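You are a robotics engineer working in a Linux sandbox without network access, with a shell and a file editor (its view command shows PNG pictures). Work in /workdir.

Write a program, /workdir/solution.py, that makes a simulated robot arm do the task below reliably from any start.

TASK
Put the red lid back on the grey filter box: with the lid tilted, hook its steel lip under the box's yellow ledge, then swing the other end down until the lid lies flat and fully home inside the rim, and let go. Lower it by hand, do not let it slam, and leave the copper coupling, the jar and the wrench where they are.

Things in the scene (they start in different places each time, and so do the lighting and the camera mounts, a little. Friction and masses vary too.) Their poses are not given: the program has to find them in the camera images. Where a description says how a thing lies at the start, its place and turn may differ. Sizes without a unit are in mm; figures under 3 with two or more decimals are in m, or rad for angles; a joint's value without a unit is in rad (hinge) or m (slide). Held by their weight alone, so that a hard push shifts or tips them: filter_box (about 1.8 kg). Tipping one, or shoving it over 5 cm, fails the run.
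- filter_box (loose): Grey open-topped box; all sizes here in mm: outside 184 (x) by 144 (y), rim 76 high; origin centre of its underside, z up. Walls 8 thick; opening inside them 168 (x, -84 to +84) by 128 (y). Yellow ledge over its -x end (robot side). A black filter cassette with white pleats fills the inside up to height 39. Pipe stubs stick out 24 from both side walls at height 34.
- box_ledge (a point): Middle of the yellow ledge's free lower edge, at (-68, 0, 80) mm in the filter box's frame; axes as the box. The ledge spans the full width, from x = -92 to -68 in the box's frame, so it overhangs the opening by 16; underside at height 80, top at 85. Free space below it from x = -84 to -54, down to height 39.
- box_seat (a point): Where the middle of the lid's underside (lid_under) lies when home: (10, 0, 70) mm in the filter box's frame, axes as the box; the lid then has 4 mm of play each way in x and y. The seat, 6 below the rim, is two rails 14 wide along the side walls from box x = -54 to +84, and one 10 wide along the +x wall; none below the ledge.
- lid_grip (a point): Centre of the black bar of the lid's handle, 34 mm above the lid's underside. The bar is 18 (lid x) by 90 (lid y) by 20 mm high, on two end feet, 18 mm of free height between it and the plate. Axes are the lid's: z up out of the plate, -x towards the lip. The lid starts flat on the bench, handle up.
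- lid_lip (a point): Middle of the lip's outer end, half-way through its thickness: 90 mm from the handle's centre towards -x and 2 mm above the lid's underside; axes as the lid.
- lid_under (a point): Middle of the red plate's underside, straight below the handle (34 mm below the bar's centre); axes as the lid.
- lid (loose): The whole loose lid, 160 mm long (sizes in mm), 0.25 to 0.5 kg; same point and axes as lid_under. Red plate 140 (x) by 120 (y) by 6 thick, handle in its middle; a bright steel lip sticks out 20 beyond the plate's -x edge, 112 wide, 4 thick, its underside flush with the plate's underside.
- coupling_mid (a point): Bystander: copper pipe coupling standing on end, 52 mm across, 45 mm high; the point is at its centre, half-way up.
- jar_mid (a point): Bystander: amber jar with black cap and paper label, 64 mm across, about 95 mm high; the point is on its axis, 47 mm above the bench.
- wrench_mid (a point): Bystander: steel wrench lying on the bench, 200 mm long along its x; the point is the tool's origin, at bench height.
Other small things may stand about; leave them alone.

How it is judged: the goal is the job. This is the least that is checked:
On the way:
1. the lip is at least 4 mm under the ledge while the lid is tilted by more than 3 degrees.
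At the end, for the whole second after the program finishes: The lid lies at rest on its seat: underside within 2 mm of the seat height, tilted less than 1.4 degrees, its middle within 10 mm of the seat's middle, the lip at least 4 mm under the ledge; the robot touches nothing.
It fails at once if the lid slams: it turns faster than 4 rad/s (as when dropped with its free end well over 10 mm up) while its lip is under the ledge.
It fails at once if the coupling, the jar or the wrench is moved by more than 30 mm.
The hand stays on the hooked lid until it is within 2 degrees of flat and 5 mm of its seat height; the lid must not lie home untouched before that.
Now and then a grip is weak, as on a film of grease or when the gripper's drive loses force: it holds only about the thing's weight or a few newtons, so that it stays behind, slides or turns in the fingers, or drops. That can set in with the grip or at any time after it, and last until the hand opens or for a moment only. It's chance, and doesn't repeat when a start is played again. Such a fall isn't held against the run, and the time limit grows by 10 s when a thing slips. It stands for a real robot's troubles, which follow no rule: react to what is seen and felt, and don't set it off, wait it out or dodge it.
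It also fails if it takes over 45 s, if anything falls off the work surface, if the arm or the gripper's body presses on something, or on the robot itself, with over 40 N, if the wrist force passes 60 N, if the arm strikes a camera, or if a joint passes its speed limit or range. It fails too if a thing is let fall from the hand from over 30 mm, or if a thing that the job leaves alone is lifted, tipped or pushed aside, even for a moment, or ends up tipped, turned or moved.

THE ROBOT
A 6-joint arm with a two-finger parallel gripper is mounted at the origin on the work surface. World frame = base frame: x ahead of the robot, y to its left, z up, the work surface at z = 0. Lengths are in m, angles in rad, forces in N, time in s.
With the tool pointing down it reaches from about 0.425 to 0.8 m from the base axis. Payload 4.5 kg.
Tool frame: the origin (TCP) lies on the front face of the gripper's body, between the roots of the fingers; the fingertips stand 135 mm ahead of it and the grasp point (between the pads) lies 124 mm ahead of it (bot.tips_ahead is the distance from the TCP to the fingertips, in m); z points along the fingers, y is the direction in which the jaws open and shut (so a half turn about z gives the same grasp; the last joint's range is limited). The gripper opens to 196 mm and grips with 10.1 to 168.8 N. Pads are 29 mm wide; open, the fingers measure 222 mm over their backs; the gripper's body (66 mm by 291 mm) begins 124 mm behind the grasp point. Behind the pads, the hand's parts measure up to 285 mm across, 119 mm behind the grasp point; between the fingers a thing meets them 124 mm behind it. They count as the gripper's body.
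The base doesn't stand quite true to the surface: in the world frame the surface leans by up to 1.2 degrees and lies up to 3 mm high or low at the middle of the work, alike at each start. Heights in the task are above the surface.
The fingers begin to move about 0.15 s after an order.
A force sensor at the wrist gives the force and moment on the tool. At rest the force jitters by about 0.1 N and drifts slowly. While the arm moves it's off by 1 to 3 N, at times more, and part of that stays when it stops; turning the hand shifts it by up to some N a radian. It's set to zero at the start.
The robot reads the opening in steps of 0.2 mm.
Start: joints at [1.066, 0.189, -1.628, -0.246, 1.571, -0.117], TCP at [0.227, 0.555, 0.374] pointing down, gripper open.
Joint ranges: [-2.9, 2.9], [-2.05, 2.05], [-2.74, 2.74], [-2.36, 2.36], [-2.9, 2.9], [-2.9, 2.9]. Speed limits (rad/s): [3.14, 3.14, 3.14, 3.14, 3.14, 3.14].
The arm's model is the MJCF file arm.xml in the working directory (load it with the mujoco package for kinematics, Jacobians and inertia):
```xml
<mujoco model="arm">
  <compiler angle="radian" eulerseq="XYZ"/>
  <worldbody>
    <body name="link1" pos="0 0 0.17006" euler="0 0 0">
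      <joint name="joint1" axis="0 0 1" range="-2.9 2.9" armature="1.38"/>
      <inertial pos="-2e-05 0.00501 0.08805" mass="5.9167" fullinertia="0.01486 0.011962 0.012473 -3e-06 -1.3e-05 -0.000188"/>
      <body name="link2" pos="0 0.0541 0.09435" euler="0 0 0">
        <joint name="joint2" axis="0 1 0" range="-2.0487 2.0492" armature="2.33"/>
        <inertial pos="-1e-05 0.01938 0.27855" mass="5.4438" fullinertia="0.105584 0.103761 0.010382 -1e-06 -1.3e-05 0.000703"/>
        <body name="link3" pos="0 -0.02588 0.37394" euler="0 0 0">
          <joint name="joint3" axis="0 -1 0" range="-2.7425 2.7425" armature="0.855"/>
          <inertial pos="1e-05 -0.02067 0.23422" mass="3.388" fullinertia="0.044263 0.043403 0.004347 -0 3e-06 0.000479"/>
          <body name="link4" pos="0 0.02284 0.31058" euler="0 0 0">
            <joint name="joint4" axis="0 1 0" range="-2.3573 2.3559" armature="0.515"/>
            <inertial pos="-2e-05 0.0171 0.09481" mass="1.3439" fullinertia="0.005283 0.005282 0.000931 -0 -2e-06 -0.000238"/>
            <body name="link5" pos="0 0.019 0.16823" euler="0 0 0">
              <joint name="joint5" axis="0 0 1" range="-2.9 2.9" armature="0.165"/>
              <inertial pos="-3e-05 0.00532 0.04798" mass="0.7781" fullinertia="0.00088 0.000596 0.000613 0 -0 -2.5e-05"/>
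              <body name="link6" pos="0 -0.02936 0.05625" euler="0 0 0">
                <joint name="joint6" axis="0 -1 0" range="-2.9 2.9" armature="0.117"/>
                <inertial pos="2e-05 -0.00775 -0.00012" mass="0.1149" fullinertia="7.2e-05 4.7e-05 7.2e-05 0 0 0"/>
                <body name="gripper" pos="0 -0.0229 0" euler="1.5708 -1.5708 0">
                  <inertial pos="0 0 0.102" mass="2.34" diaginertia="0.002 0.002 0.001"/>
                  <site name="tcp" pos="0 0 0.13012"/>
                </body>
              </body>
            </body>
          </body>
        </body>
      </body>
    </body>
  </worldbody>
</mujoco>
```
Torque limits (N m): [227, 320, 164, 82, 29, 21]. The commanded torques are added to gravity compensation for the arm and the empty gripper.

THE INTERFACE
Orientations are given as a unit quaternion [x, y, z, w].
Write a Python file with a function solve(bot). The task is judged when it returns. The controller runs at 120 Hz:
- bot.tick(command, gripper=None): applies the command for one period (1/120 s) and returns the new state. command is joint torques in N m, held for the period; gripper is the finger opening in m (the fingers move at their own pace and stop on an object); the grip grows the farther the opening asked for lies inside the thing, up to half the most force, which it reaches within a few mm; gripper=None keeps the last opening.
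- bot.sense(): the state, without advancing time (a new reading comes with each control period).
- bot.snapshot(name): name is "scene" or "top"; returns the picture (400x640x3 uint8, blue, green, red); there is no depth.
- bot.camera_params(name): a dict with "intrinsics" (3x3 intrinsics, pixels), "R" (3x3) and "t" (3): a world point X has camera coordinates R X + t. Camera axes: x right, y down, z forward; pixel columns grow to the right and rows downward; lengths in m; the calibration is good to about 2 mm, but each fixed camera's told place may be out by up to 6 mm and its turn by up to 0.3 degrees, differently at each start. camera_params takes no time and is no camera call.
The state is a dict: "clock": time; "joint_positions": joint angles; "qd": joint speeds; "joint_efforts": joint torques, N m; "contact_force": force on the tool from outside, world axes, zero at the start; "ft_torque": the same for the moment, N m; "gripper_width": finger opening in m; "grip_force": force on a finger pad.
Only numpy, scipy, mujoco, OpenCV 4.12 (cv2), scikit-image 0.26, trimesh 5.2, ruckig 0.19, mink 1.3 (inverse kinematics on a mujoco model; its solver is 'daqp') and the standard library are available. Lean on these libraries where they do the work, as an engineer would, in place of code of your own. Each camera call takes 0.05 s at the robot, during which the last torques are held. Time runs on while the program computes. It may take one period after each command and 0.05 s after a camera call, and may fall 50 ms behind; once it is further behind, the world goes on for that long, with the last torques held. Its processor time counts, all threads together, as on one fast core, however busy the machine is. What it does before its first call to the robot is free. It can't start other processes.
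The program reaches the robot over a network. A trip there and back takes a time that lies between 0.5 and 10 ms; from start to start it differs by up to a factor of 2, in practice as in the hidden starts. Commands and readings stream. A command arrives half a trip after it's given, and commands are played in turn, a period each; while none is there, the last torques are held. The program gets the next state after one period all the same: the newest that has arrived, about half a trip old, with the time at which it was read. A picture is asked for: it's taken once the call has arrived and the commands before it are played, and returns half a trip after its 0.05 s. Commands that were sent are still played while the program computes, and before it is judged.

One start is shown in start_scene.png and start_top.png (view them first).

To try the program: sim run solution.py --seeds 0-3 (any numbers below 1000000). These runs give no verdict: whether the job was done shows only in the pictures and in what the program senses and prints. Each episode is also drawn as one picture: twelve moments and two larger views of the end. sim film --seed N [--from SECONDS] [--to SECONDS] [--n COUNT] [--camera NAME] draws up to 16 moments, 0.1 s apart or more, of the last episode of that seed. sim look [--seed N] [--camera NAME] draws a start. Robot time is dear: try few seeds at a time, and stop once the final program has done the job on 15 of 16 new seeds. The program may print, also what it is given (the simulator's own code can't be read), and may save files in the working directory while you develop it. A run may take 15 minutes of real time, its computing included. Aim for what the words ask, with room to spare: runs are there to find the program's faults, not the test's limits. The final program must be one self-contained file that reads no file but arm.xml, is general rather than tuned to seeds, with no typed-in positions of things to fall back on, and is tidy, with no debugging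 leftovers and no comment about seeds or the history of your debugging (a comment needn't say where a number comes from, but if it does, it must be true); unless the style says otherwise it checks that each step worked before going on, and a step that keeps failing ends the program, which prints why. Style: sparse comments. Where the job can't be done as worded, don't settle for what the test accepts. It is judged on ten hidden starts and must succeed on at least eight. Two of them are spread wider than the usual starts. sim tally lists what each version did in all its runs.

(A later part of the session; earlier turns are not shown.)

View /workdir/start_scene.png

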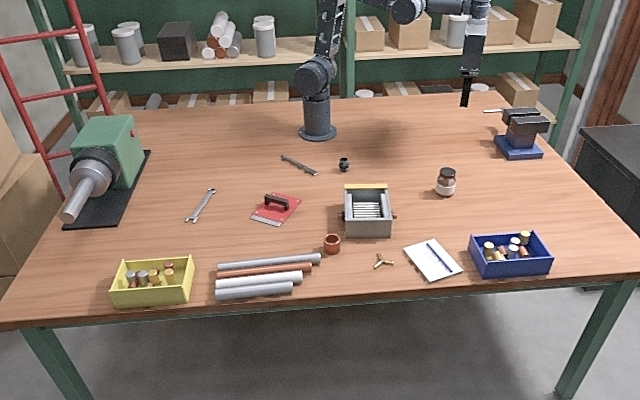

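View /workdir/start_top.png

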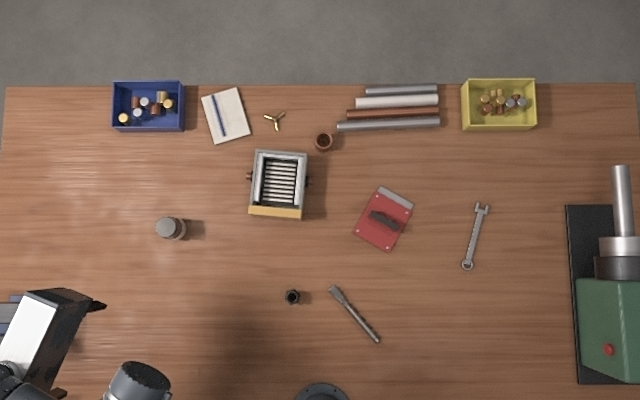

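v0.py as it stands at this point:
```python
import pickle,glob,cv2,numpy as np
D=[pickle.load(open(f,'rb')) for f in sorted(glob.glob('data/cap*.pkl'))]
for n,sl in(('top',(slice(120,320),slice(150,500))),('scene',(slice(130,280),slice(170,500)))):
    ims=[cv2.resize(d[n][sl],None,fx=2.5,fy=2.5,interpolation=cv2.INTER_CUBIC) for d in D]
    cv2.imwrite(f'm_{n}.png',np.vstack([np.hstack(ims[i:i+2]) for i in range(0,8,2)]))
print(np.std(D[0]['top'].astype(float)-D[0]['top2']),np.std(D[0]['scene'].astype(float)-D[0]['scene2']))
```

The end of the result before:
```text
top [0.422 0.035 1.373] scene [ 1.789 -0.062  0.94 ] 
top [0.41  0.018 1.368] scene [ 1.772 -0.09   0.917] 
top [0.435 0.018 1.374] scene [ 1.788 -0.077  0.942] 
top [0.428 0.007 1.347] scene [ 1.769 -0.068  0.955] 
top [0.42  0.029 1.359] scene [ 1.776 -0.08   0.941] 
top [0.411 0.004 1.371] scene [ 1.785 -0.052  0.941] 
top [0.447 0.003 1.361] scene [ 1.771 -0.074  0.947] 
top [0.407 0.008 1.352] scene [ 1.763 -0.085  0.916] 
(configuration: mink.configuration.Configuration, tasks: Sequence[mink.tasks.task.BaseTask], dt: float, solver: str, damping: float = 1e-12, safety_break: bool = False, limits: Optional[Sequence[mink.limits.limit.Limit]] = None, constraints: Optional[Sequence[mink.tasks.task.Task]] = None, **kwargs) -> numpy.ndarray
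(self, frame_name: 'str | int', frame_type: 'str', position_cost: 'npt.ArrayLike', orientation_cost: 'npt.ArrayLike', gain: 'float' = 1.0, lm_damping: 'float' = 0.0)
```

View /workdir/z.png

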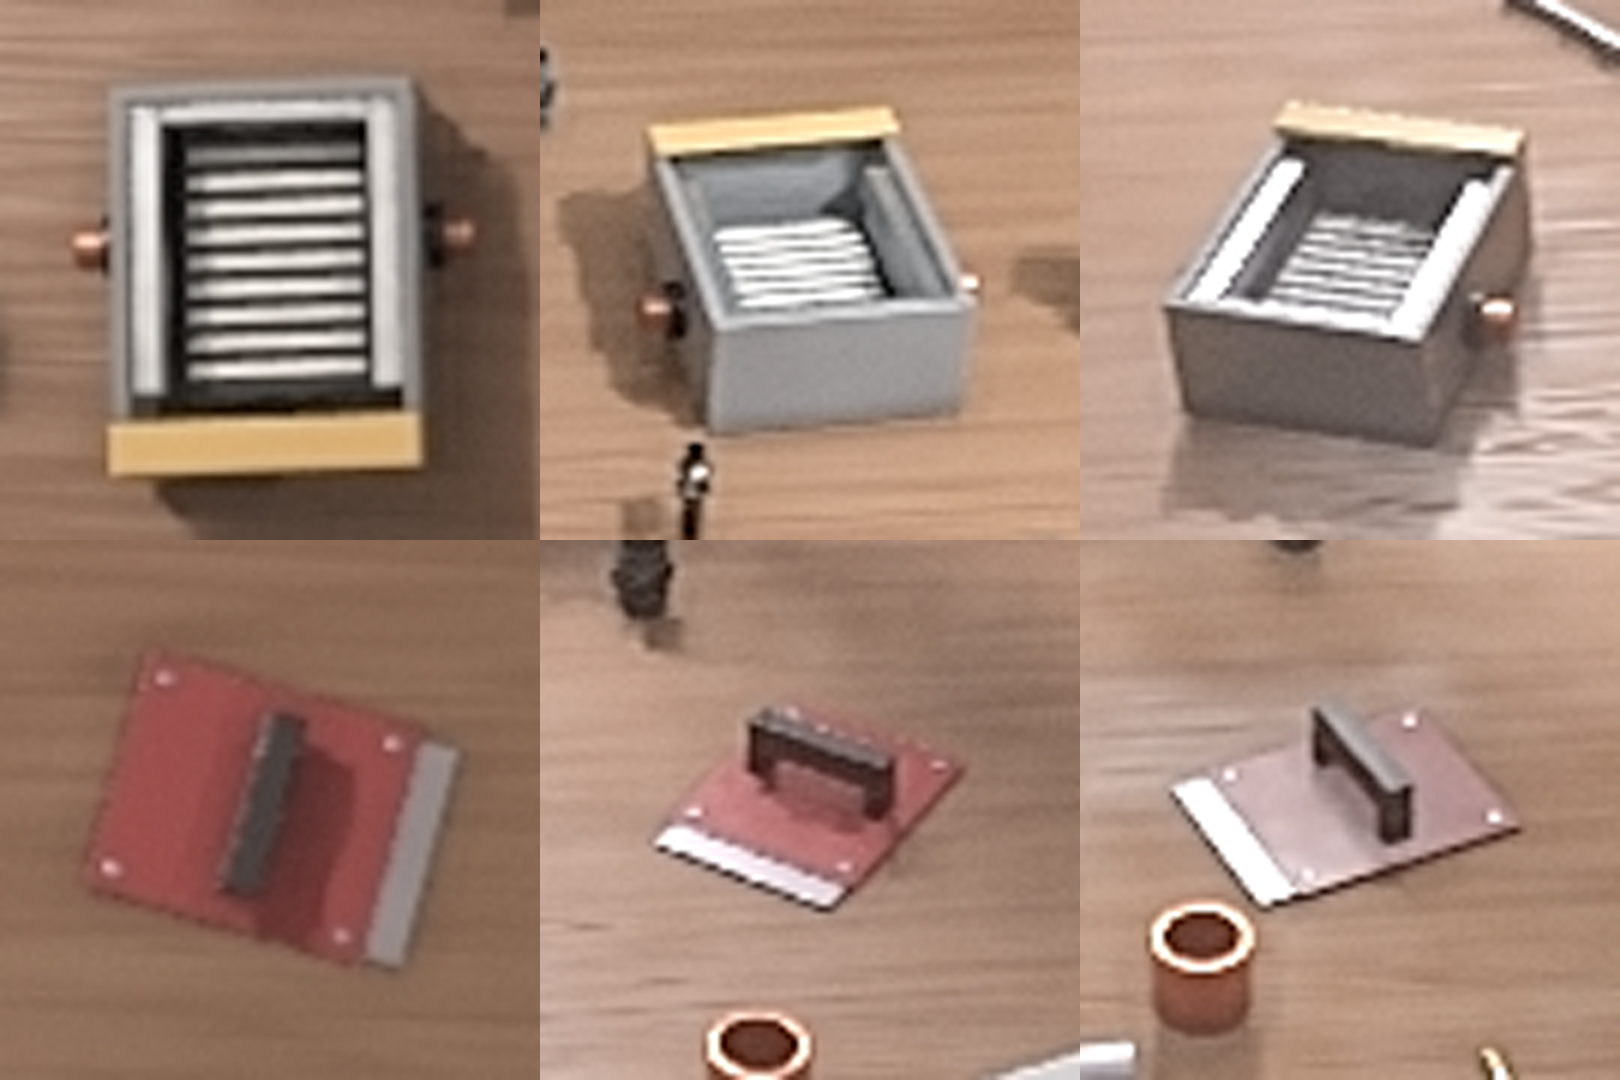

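```bash
cd /workdir; cat > p_head.py <<'E'
"""Hook the red lid under the filter box's ledge and swing it down onto its seat."""
import itertools

import cv2
import mink
import mujoco
import numpy as np
import ruckig
from scipy.spatial.transform import Rotation

cv2.setNumThreads(1)

MM = 1e-3
DEG = np.pi / 180
DT = 1 / 120
UP = np.array([0.0, 0.0, 1.0])


class Trouble(Exception):
    """A step did not work."""


def pose(xyz=(0, 0, 0), rotvec=(0, 0, 0)):
    T = np.eye(4)
    T[:3, :3] = cv2.Rodrigues(np.array(rotvec, float))[0]
    T[:3, 3] = xyz
    return T


def apply(T, points):
    return np.asarray(points) @ T[:3, :3].T + T[:3, 3]


def nudge(T, step):
    """T shifted by step[:3] and turned about its origin by step[3:], both in outer axes."""
    out = pose(T[:3, 3] + step[:3], step[3:6])
    out[:3, :3] = out[:3, :3] @ T[:3, :3]
    return out


def offset(A, B):
    """The step for which nudge(A, step) is B."""
    turn = Rotation.from_matrix(B[:3, :3] @ A[:3, :3].T).as_rotvec()
    return np.r_[B[:3, 3] - A[:3, 3], turn]


def yaw_of(T):
    return np.arctan2(T[1, 0], T[0, 0])


def tilt_of(T):
    return np.arccos(np.clip(T[2, 2], -1, 1))


inv = np.linalg.inv
norm = np.linalg.norm

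E
cat > p_vis.py <<'E'

# ---------------------------------------------------------------- shapes (given in mm)

def cuboid(x, y, z):
    """Faces -x, +x, -y, +y, -z, +z, wound anticlockwise as seen from outside."""
    corners = np.array(list(itertools.product(x, y, z))) * MM
    return list(corners[[[0, 1, 3, 2], [4, 6, 7, 5], [0, 4, 5, 1],
                         [2, 3, 7, 6], [0, 2, 6, 4], [1, 5, 7, 3]]])


def patch(x, y, z, nx, ny):
    return np.array(list(itertools.product(np.linspace(*x, nx), np.linspace(*y, ny), [z]))) * MM


class Shape:
    """Faces in painting order, and probe points at which a colour cue should be high or low."""

    def __init__(self, faces, cues, unknown=()):
        self.faces = np.array(faces)
        self.normals = np.cross(self.faces[:, 1] - self.faces[:, 0], self.faces[:, 2] - self.faces[:, 1])
        self.unknown = list(unknown)
        self.cues = {name: (np.vstack(high), np.vstack(low)) for name, (high, low) in cues.items()}


def lid_shape():
    faces = (cuboid((-70, 70), (-60, 60), (0, 6)) + cuboid((-90, -70), (-56, 56), (0, 4))
             + cuboid((-9, 9), (-45, -33), (6, 24)) + cuboid((-9, 9), (33, 45), (6, 24))
             + cuboid((-9, 9), (-45, 45), (24, 44)))
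    del faces[7]
    plate = [patch((s * 35, s * 65), (-55, 55), 6, 2, 6) for s in (-1, 1)]
    sides = [patch((-60, 60), (-67, 67), 3, 6, 2)]
    lip, tail = ([patch((s * 79, s * 79), (-48, 48), 4, 1, 6)] for s in (-1, 1))
    bar = [patch((0, 0), (-38, 38), 40, 1, 6)]
    return Shape(faces, {"red": (plate, sides + lip + tail + bar), "grey": (lip, tail), "dark": (bar, plate)})


def box_shape():
    hollow = [f[::-1] for f in cuboid((-84, 84), (-64, 64), (39, 76))[:5]]
    rails = (cuboid((74, 84), (-50, 50), (39, 70)) + cuboid((-54, 84), (-64, -50), (39, 70))
             + cuboid((-54, 84), (50, 64), (39, 70)))
    rails = [f for i, f in enumerate(rails) if i in (0, 6, 9, 12, 14)] + rails[5::6]
    rim = [cuboid(x, y, (0, 76))[5] for x, y in
           (((-92, 92), (-72, -64)), ((-92, 92), (64, 72)), ((84, 92), (-64, 64)))]
    walls = cuboid((-92, 92), (-72, 72), (0, 76))[:4] + cuboid((-92, -84), (-72, 72), (76, 80))[:4]
    faces = hollow + rails + rim + walls + cuboid((-92, -68), (-72, 72), (80, 85))
    ledge = [patch((-86, -74), (-66, 66), 85, 2, 7)]
    round_ledge = [patch((-100, -52), (-66, 66), 85, 2, 7), patch((-86, -74), (-84, 84), 85, 2, 2)]
    body = [patch((-50, 86), (-66, 66), 76, 5, 5)]
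    round_body = [patch((-40, 80), (-100, 100), 76, 5, 2)]
    return Shape(faces, {"yellow": (ledge, round_ledge), "grey": (body, round_body + ledge)}, unknown=[4])


LID, BOX = lid_shape(), box_shape()


# ---------------------------------------------------------------- vision

class View:
    """One picture with its camera. hidden lists convex point sets that block the view."""

    def __init__(self, image, params, shift=(0, 0), hidden=()):
        self.image = image.astype(np.float32)
        self.P = params["intrinsics"] @ np.c_[params["R"], params["t"]]
        self.eye = -params["R"].T @ params["t"]
        self.shift = np.array(shift, float)
        self.clear = np.ones(image.shape[:2], np.float32)
        for points in hidden:
            cv2.fillConvexPoly(self.clear, cv2.convexHull(np.int32(self.project(points).round())), 0)
        self.cues = {}

    def project(self, points):
        h = points @ self.P[:, :3].T + self.P[:, 3]
        return h[..., :2] / h[..., 2:] + self.shift

    def cue(self, name):
        if name not in self.cues:
            b, g, r = cv2.split(cv2.GaussianBlur(self.image, (0, 0), 1.0))
            top = np.maximum(np.maximum(r, g), b) + 10
            if name == "red":
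                value = 3 * np.minimum(r - g, r - g - 1.7 * (g - b)) / top
            elif name == "yellow":
                value = 4 * np.minimum(g - b, g - b - 1.2 * (r - g)) / top
            elif name == "grey":
                value = 1 - 3 * (top - 10 - np.minimum(np.minimum(r, g), b)) / top
            else:
                value = 1 - top / 200
            self.cues[name] = np.clip(value, 0, 1)
        return self.cues[name]

    def sample(self, layer, points):
        uv = self.project(points).astype(np.float32)
        return cv2.remap(layer, uv, None, cv2.INTER_LINEAR)


def match(shape, views, xyz, R, only=None):
    """Mean cue contrast of the shape at each of many poses."""
    scores = []
    for name, (high, low) in shape.cues.items():
        if only in (None, name):
            points = np.vstack([high, low]) @ R.transpose(0, 2, 1) + xyz[:, None]
            for view in views:
                values = view.sample(view.cue(name), points)
                weight = 1.0 if name in ("red", "yellow") else 0.3
                scores.append(weight * (values[:, :len(high)].mean(1) - values[:, len(high):].mean(1)))
    return np.sum(scores, axis=0) / len(views)


def search(shape, views, start, spread, idle, rounds=7, count=300):
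    """Annealed random search round start; spread is for x, y, z, roll, pitch and yaw."""
    rng = np.random.default_rng(0)
    steps, spread = np.zeros((1, 6)), np.array(spread, float)
    for _ in range(rounds):
        steps = np.vstack([steps, steps[rng.integers(len(steps), size=count)] + spread * rng.normal(size=(count, 6))])
        R = Rotation.from_euler("zxy", steps[:, [5, 3, 4]]).as_matrix() @ start[:3, :3]
        scores = match(shape, views, start[:3, 3] + steps[:, :3], R)
        best = np.argsort(-scores)[:12]
        steps, spread = steps[best], spread * 0.6
        idle()
    found = pose(start[:3, 3] + steps[0, :3])
    found[:3, :3] = R[best[0]]
    return scores[best[0]], found


def spots(views, name, heights, size, count):
    """Places within the arm's reach where the views show most of a colour."""
    x, y = np.meshgrid(np.arange(0.2, 0.95, 0.006), np.arange(-0.7, 0.7, 0.006))
    grids = np.array([np.dstack([x, y, np.full_like(x, z)]) for z in heights])
    maps = np.array([cv2.GaussianBlur(sum(v.sample(v.cue(name), g) for v in views), (0, 0), size / 0.006)
                     for g in grids]) * (np.hypot(x, y) < 0.92)
    for _ in range(count):
        spot = grids[np.unravel_index(maps.argmax(), maps.shape)]
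        maps *= np.hypot(x - spot[0], y - spot[1]) > 0.1
        yield spot


class Overlay:
    """A shape painted over a picture, each face in the colour that fits it best."""
    FINE = 4

    def __init__(self, shape, view, T, blur):
        self.shape, self.view, self.blur = shape, view, np.hypot(blur, 0.45)
        uv = view.project(apply(T, shape.faces)).reshape(-1, 2)
        limit = view.image.shape[1::-1]
        self.corner = np.clip(uv.min(0) - 8, 0, np.subtract(limit, 16)).astype(int)
        end = np.clip(uv.max(0) + 9, self.corner + 16, limit).astype(int)
        window = np.s_[self.corner[1]:end[1], self.corner[0]:end[0]]
        self.seen = cv2.GaussianBlur(view.image[window], (0, 0), blur)
        self.clear = cv2.GaussianBlur(view.clear[window], (0, 0), blur) ** 4
        self.h, self.w = self.clear.shape
        rows, columns = np.ogrid[:self.h * self.FINE, :self.w * self.FINE]
        self.bins = (rows // self.FINE * self.w + columns // self.FINE) * (len(shape.faces) + 1)

    def draw(self, T, colours, channels):
        shape = self.shape
        canvas = np.zeros((self.h * self.FINE, self.w * self.FINE, channels), np.uint8)
        uv = (self.view.project(apply(T, shape.faces)) - self.corner + 0.5) * self.FINE - 0.5
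        uv = np.int32((uv * 16).round())
        facing = ((apply(inv(T), self.view.eye) - shape.faces[:, 0]) * shape.normals).sum(1) > 0
        for i in np.flatnonzero(facing):
            cv2.fillConvexPoly(canvas, uv[i], colours[i], shift=4)
        return canvas

    def paint(self, T):
        small = cv2.resize(self.draw(T, self.colours, 4), (self.w, self.h), interpolation=cv2.INTER_AREA)
        small = cv2.GaussianBlur(small.astype(np.float32), (0, 0), self.blur)
        return small[..., :3] + (1 - small[..., 3:] / 255) * self.backdrop

    def normal_equations(self, T, free, idle):
        """Gauss-Newton terms for the six pose steps and the picture's two shifts."""
        n = len(self.shape.faces) + 1
        labels = self.draw(T, range(1, n), 1)[..., 0]
        cover = np.bincount((self.bins + labels).ravel(), minlength=self.h * self.w * n)
        cover = cv2.GaussianBlur(np.float32(cover).reshape(self.h, self.w, n), (0, 0), self.blur) / self.FINE ** 2
        outside = np.float32(cover[..., 0] > 0.97) * self.clear + 1e-5
        self.backdrop = (cv2.GaussianBlur(self.seen * outside[..., None], (0, 0), 2.0)
                         / cv2.GaussianBlur(outside, (0, 0), 2.0)[..., None])
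        weight = self.clear * (1 - cover[..., 1:][..., self.shape.unknown].sum(2)) ** 4
        A = cover[..., 1:].reshape(-1, n - 1)
        Aw = A.T * weight.ravel()
        rest = (self.seen - cover[..., :1] * self.backdrop).reshape(-1, 3)
        typical = Aw @ self.seen.reshape(-1, 3) / (Aw.sum(1, keepdims=True) + 1e-6)
        colours = np.linalg.solve(Aw @ A + np.eye(n - 1), Aw @ rest + typical)
        self.colours = [(*c, 255) for c in colours.clip(0, 255).tolist()]
        idle()

        model = self.paint(T)
        slopes = np.zeros((8, self.h, self.w, 3), np.float32)
        for k in free:
            step = np.eye(6)[k] * (0.75 * MM if k < 3 else 0.6 * DEG)
            slopes[k] = (self.paint(nudge(T, step)) - self.paint(nudge(T, -step))) / (2 * step[k])
            idle()
        slopes[6], slopes[7] = -np.gradient(model, axis=1), -np.gradient(model, axis=0)
        near = (cover.max(2) < 0.98) & (weight > 0.05)
        terms = np.concatenate([slopes[:, near], (self.seen - model)[None, near]])
        # Shadows change brightness more than hue, so brightness counts for less.
        shade = model[near] / (norm(model[near], axis=1, keepdims=True) + 1e-3)
        terms -= 0.75 * (terms * shade).sum(2, keepdims=True) * shade
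        trust = weight[near] / (1 + (terms[8] ** 2).sum(1) / 64) / 400
        terms = (terms * np.sqrt(trust)[:, None]).reshape(9, -1).astype(float)
        idle()
        return terms[:8] @ terms[:8].T, terms[:8] @ terms[8]


def fit(shape, views, T, sigma, idle, prior=None, shift_sigma=1e-4, blurs=(1.6, 1.6, 1.2, 0.9, 0.9, 0.9)):
    """Refine a pose by render-and-compare; sigma says how far it may stray from the prior (0: not at all)."""
    prior = T if prior is None else prior
    free = np.flatnonzero(sigma)
    stiffness = 1 / np.r_[np.maximum(sigma, 1e-7), [shift_sigma] * 2 * len(views)] ** 2
    shifts = [view.shift.copy() for view in views]
    for blur in blurs:
        H = np.diag(stiffness)
        g = stiffness * np.r_[offset(T, prior), np.ravel(shifts) - np.ravel([v.shift for v in views])]
        for i, view in enumerate(views):
            index = np.r_[:6, 6 + 2 * i, 7 + 2 * i]
            H_view, g_view = Overlay(shape, view, T, blur).normal_equations(T, free, idle)
            H[np.ix_(index, index)] += H_view
            g[index] += g_view
        step = 1.3 * np.linalg.solve(H, g) if blur > 1 else np.linalg.solve(H, g)
        T = nudge(T, step[:6])
        for i, view in enumerate(views):
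            view.shift += step[6 + 2 * i:8 + 2 * i]
    return T


def detect(shape, views, places, idle):
    """The best upright pose of the shape at any of the places, whatever its yaw."""
    found = []
    for spot, anchor in places:
        turns = Rotation.from_rotvec(np.outer(np.arange(0, 360, 10) * DEG, UP)).as_matrix()
        xyz = spot - turns @ anchor
        for k in np.argsort(-match(shape, views, xyz, turns))[:2]:
            start = pose(xyz[k], UP * k * 10 * DEG)
            found.append(search(shape, views, start, [0.01, 0.01, 0.003, 0, 0, 0.2], idle, rounds=4, count=100))
    return max(found, key=lambda f: f[0])
E
cat > tv.py <<'E'
exec(open('p_head.py').read()+open('p_vis.py').read())
import pickle,glob,time
D=[pickle.load(open(f,'rb')) for f in sorted(glob.glob('data/cap*.pkl'))]
idle=lambda:None
def ov(shape,v,T):
    uv=v.project(apply(T,shape.faces)); c=uv.reshape(-1,2).mean(0).astype(int)-45
    im=cv2.resize(v.image[c[1]:c[1]+90,c[0]:c[0]+90].astype(np.uint8),None,fx=5,fy=5,interpolation=cv2.INTER_CUBIC)
    facing = ((apply(inv(T), v.eye) - shape.faces[:, 0]) * shape.normals).sum(1) > 0
    for f in uv[facing]: cv2.polylines(im,[np.int32(((f-c+.5)*5-.5)*16)],True,(0,255,0),1,cv2.LINE_AA,4)
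    return im
np.set_printoptions(precision=2,suppress=True,linewidth=150)
def sh(T): return np.r_[T[:3,3]*1e3,T[:2,2]/DEG,yaw_of(T)/DEG]
if __name__=='__main__':
  rows=[]
  for d in D:
    t0=time.process_time()
    views=[View(d[n],d[n+'_p']) for n in('top','scene')]
    s,B=detect(BOX,views,[(p,np.array([-.08,0,.085])) for p in spots(views,'yellow',[.085],.012,4)],idle)
    t1=time.process_time()
    B0=B
    B=fit(BOX,views,B,[.02,.02,.004,.015,.015,.1],idle,prior=pose([*B[:2,3],0],UP*yaw_of(B)),shift_sigma=1.5)
    t2=time.process_time()
    s2,L0=detect(LID,views,[(p,np.array([0,0,.006])) for p in spots(views,'red',[.006],.025,2)],idle)
    L=fit(LID,views,L0,[.02,.02,.01,.015,.015,.1],idle)
    print('%.2f %.2f'%(s,s2),sh(B),sh(L),views[0].shift,views[1].shift,'t %.2f %.2f %.2f'%(t1-t0,t2-t1,time.process_time()-t2))
    print('     init',sh(B0)-sh(B),sh(L0)-sh(L))
    B2=fit(BOX,views,B,[.02,.02,.004,.015,.015,.1],idle,blurs=[.9]*4);L2=fit(LID,views,L,[.02,.02,.01,.015,.015,.1],idle,blurs=[.9]*4)
    print('     more',sh(B2)-sh(B),sh(L2)-sh(L))
    rows.append(np.hstack([ov(S,v,T) for S,T in((BOX,B),(LID,L)) for v in views]))
  cv2.imwrite('o.png',np.vstack(rows[:4]));cv2.imwrite('o2.png',np.vstack(rows[4:8]))
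E
OMP_NUM_THREADS=1 OPENBLAS_NUM_THREADS=1 python tv.py
```

View /workdir/o2.png

```text
0.24 0.37 [ 850.58 -343.79   -3.45    0.45    2.97   97.97] [660.92 204.19  -0.77  -1.52   1.44 -53.39] [ 3.64 -2.03] [-1.35  1.41] t 0.06 0.13 0.12
     init [ 6.6  -0.37  2.63 -0.45 -2.97 -0.74] [-5.05  5.78 -4.16  1.52 -1.44 -2.78]
     more [-1.43 -1.58  0.33  0.71  1.03 -0.32] [ 0.81 -1.27  0.54 -1.21  1.43  0.81]
0.66 0.44 [435.79 280.26  -3.39  -0.15  -0.11  18.17] [ 591.4  -123.16   -4.93    0.31    0.19  -75.72] [-1.13  1.39] [-1.38  1.38] t 0.05 0.13 0.13
     init [ 0.52  5.17 -3.56  0.15  0.11  1.87] [ 9.88  9.62  5.04 -0.31 -0.19 15.43]
     more [-0.07 -0.65 -0.42 -0.04  0.   -0.21] [-3.22 -3.4   1.15  0.19 -0.05 -7.9 ]
0.41 0.37 [550.36 207.48  -5.73  -0.91  -0.29   2.91] [ 501.95 -175.91   -3.74   -0.92    0.26  -15.05] [-1.31 -0.83] [1.75 0.96] t 0.05 0.11 0.11
     init [ 2.75  3.44 -2.    0.91  0.29  0.41] [-5.6   2.64 -1.19  0.92 -0.26 -1.08]
     more [ 0.32 -0.12  0.16 -0.33 -0.01 -0.06] [ 0.49 -0.27 -0.56 -0.58  0.04 -0.08]
0.70 0.69 [ 606.65 -143.38    4.94   -0.16    0.85  -19.36] [ 537.6   309.98    1.82   -0.56    0.56 -158.82] [0.09 0.1 ] [ 0.39 -2.25] t 0.05 0.13 0.12
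     init [ 1.71  3.01  6.47  0.16 -0.85 -0.07] [ 0.86 -6.45 -7.86  0.56 -0.56  6.08]
     more [-1.25 -0.16 -0.75  0.17  0.24 -0.  ] [-0.3   0.46  0.98  0.11  0.29 -0.45]
0.62 0.50 [439.94 223.11   3.79   0.78  -0.01  -8.85] [492.65 -45.26   1.66   0.32  -0.64 102.5 ] [-2.31 -1.55] [0.86 2.39] t 0.05 0.12 0.11
     init [ 6.57  4.65 -8.8  -0.78  0.01 -0.72] [  1.56  -1.63  -1.93  -0.32   0.64 -16.62]
     more [-0.1  -0.17  0.37 -0.03  0.22  0.02] [ 0.55  1.3   2.68  0.07 -0.04  6.82]
0.25 0.56 [ 834.54 -351.02   -4.32    1.37    2.13   95.34] [526.68 169.7    0.96  -0.16   0.11 141.06] [ 2.51 -1.78] [-1.06  0.71] t 0.05 0.14 0.13
     init [ 6.59 -4.37  1.3  -1.37 -2.13  0.14] [  9.68  11.2   -0.56   0.16  -0.11 -12.79]
     more [-2.93 -0.    0.36  1.13  1.48  0.  ] [-1.28 -1.34  0.    0.39 -0.18  0.88]
0.36 0.34 [ 458.56 -192.51   -1.23   -0.16    0.54   -4.66] [586.29  93.09   4.65  -0.55   0.26  83.49] [0.45 0.5 ] [-0.17  0.69] t 0.05 0.11 0.12
     init [ 0.69  0.01 -2.11  0.16 -0.54 -0.77] [ 2.71  1.8  -5.    0.55 -0.26 -7.36]
     more [ 0.06 -0.32  0.25 -0.06  0.33  0.02] [ 0.2  -1.42  1.64 -0.5   0.26  3.02]
0.32 0.34 [ 853.35 -353.92   -0.51   -0.16    2.43   93.26] [532.43 -12.94   1.01  -0.63   0.22 -11.59] [ 2.27 -1.93] [-0.47  1.4 ] t 0.05 0.14 0.12
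     init [ 5.42  2.76 -1.61  0.16 -2.43 -4.71] [-2.99  3.02 -2.31  0.63 -0.22 -0.22]
     more [-1.57 -3.04 -1.22 -0.04  2.07  1.74] [ 0.35 -0.1  -0.05 -0.42  0.24  0.06]
```

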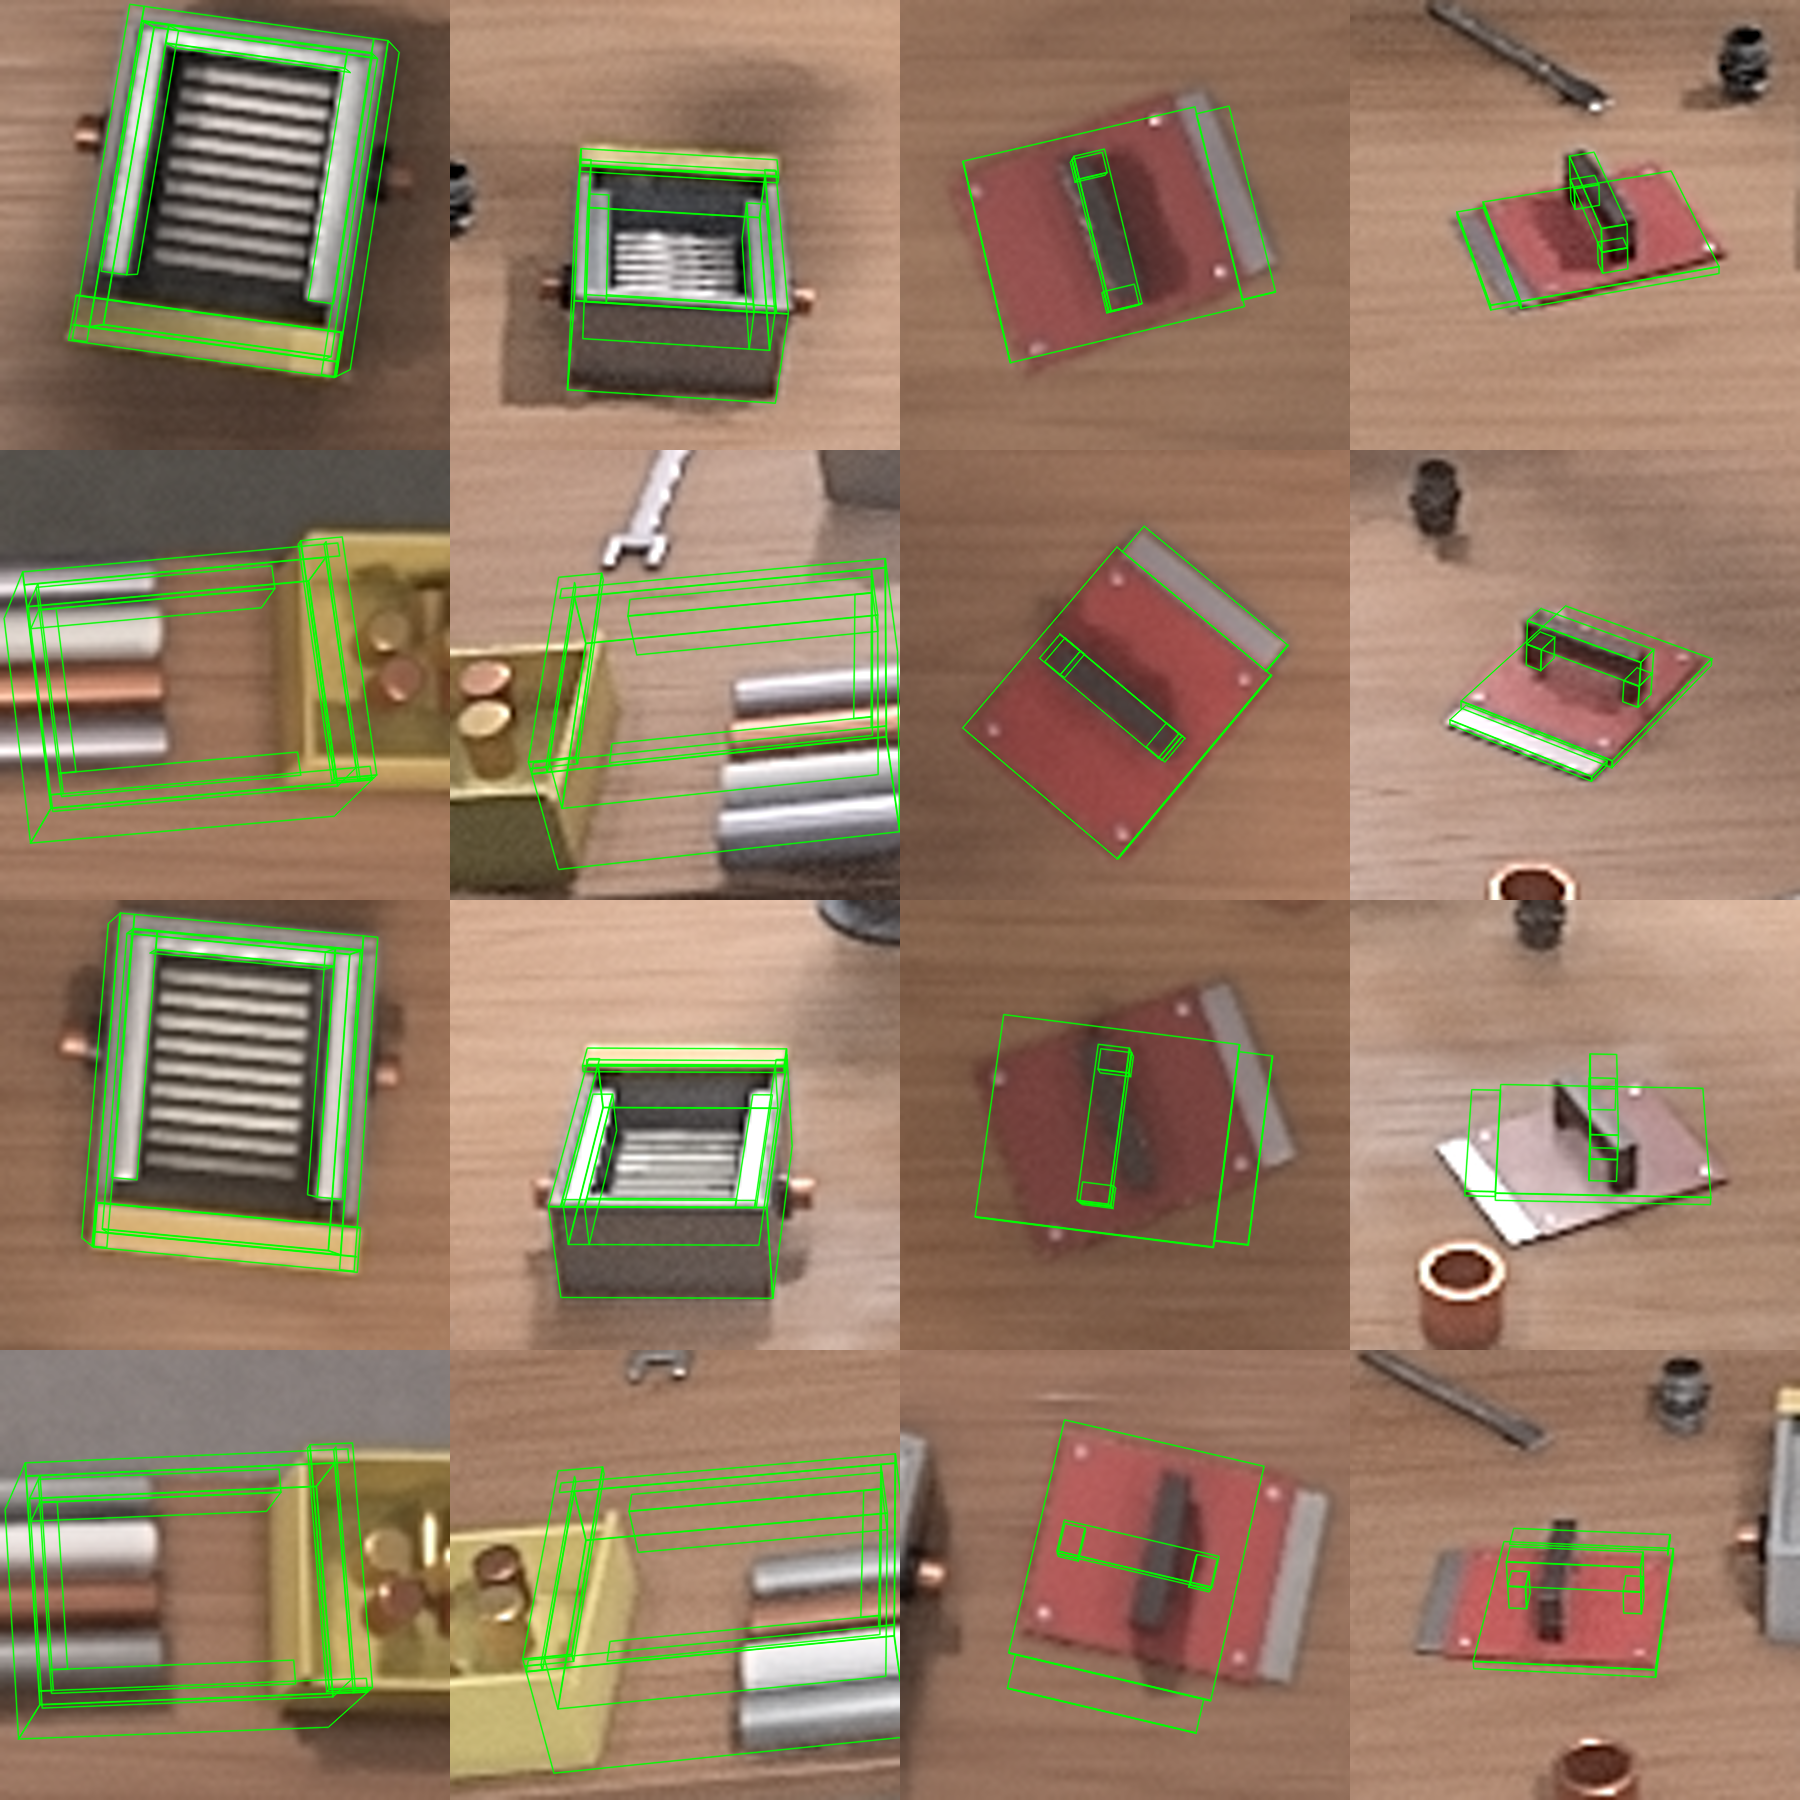

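```bash
cd /workdir; cat > tc.py <<'E'
from tv import *
rows=[]
for d in [D[i] for i in (0,1,4,5,6,7)]:
    r=[]
    for n,sl in(('top',(slice(110,310),slice(150,520))),('scene',(slice(110,310),slice(150,520)))):
        v=View(d[n],d[n+'_p'])
        r.append(np.dstack([v.cue('grey'),v.cue('yellow'),v.cue('red')])[sl]*255)
        r.append(v.image[sl])
    rows.append(np.hstack(r))
cv2.imwrite('o.png',np.vstack(rows))
E
python tc.py
```

View /workdir/o.png

```text
[ WARN:0@0.444] global loadsave.cpp:1063 imwrite_ Unsupported depth image for selected encoder is fallbacked to CV_8U.
```

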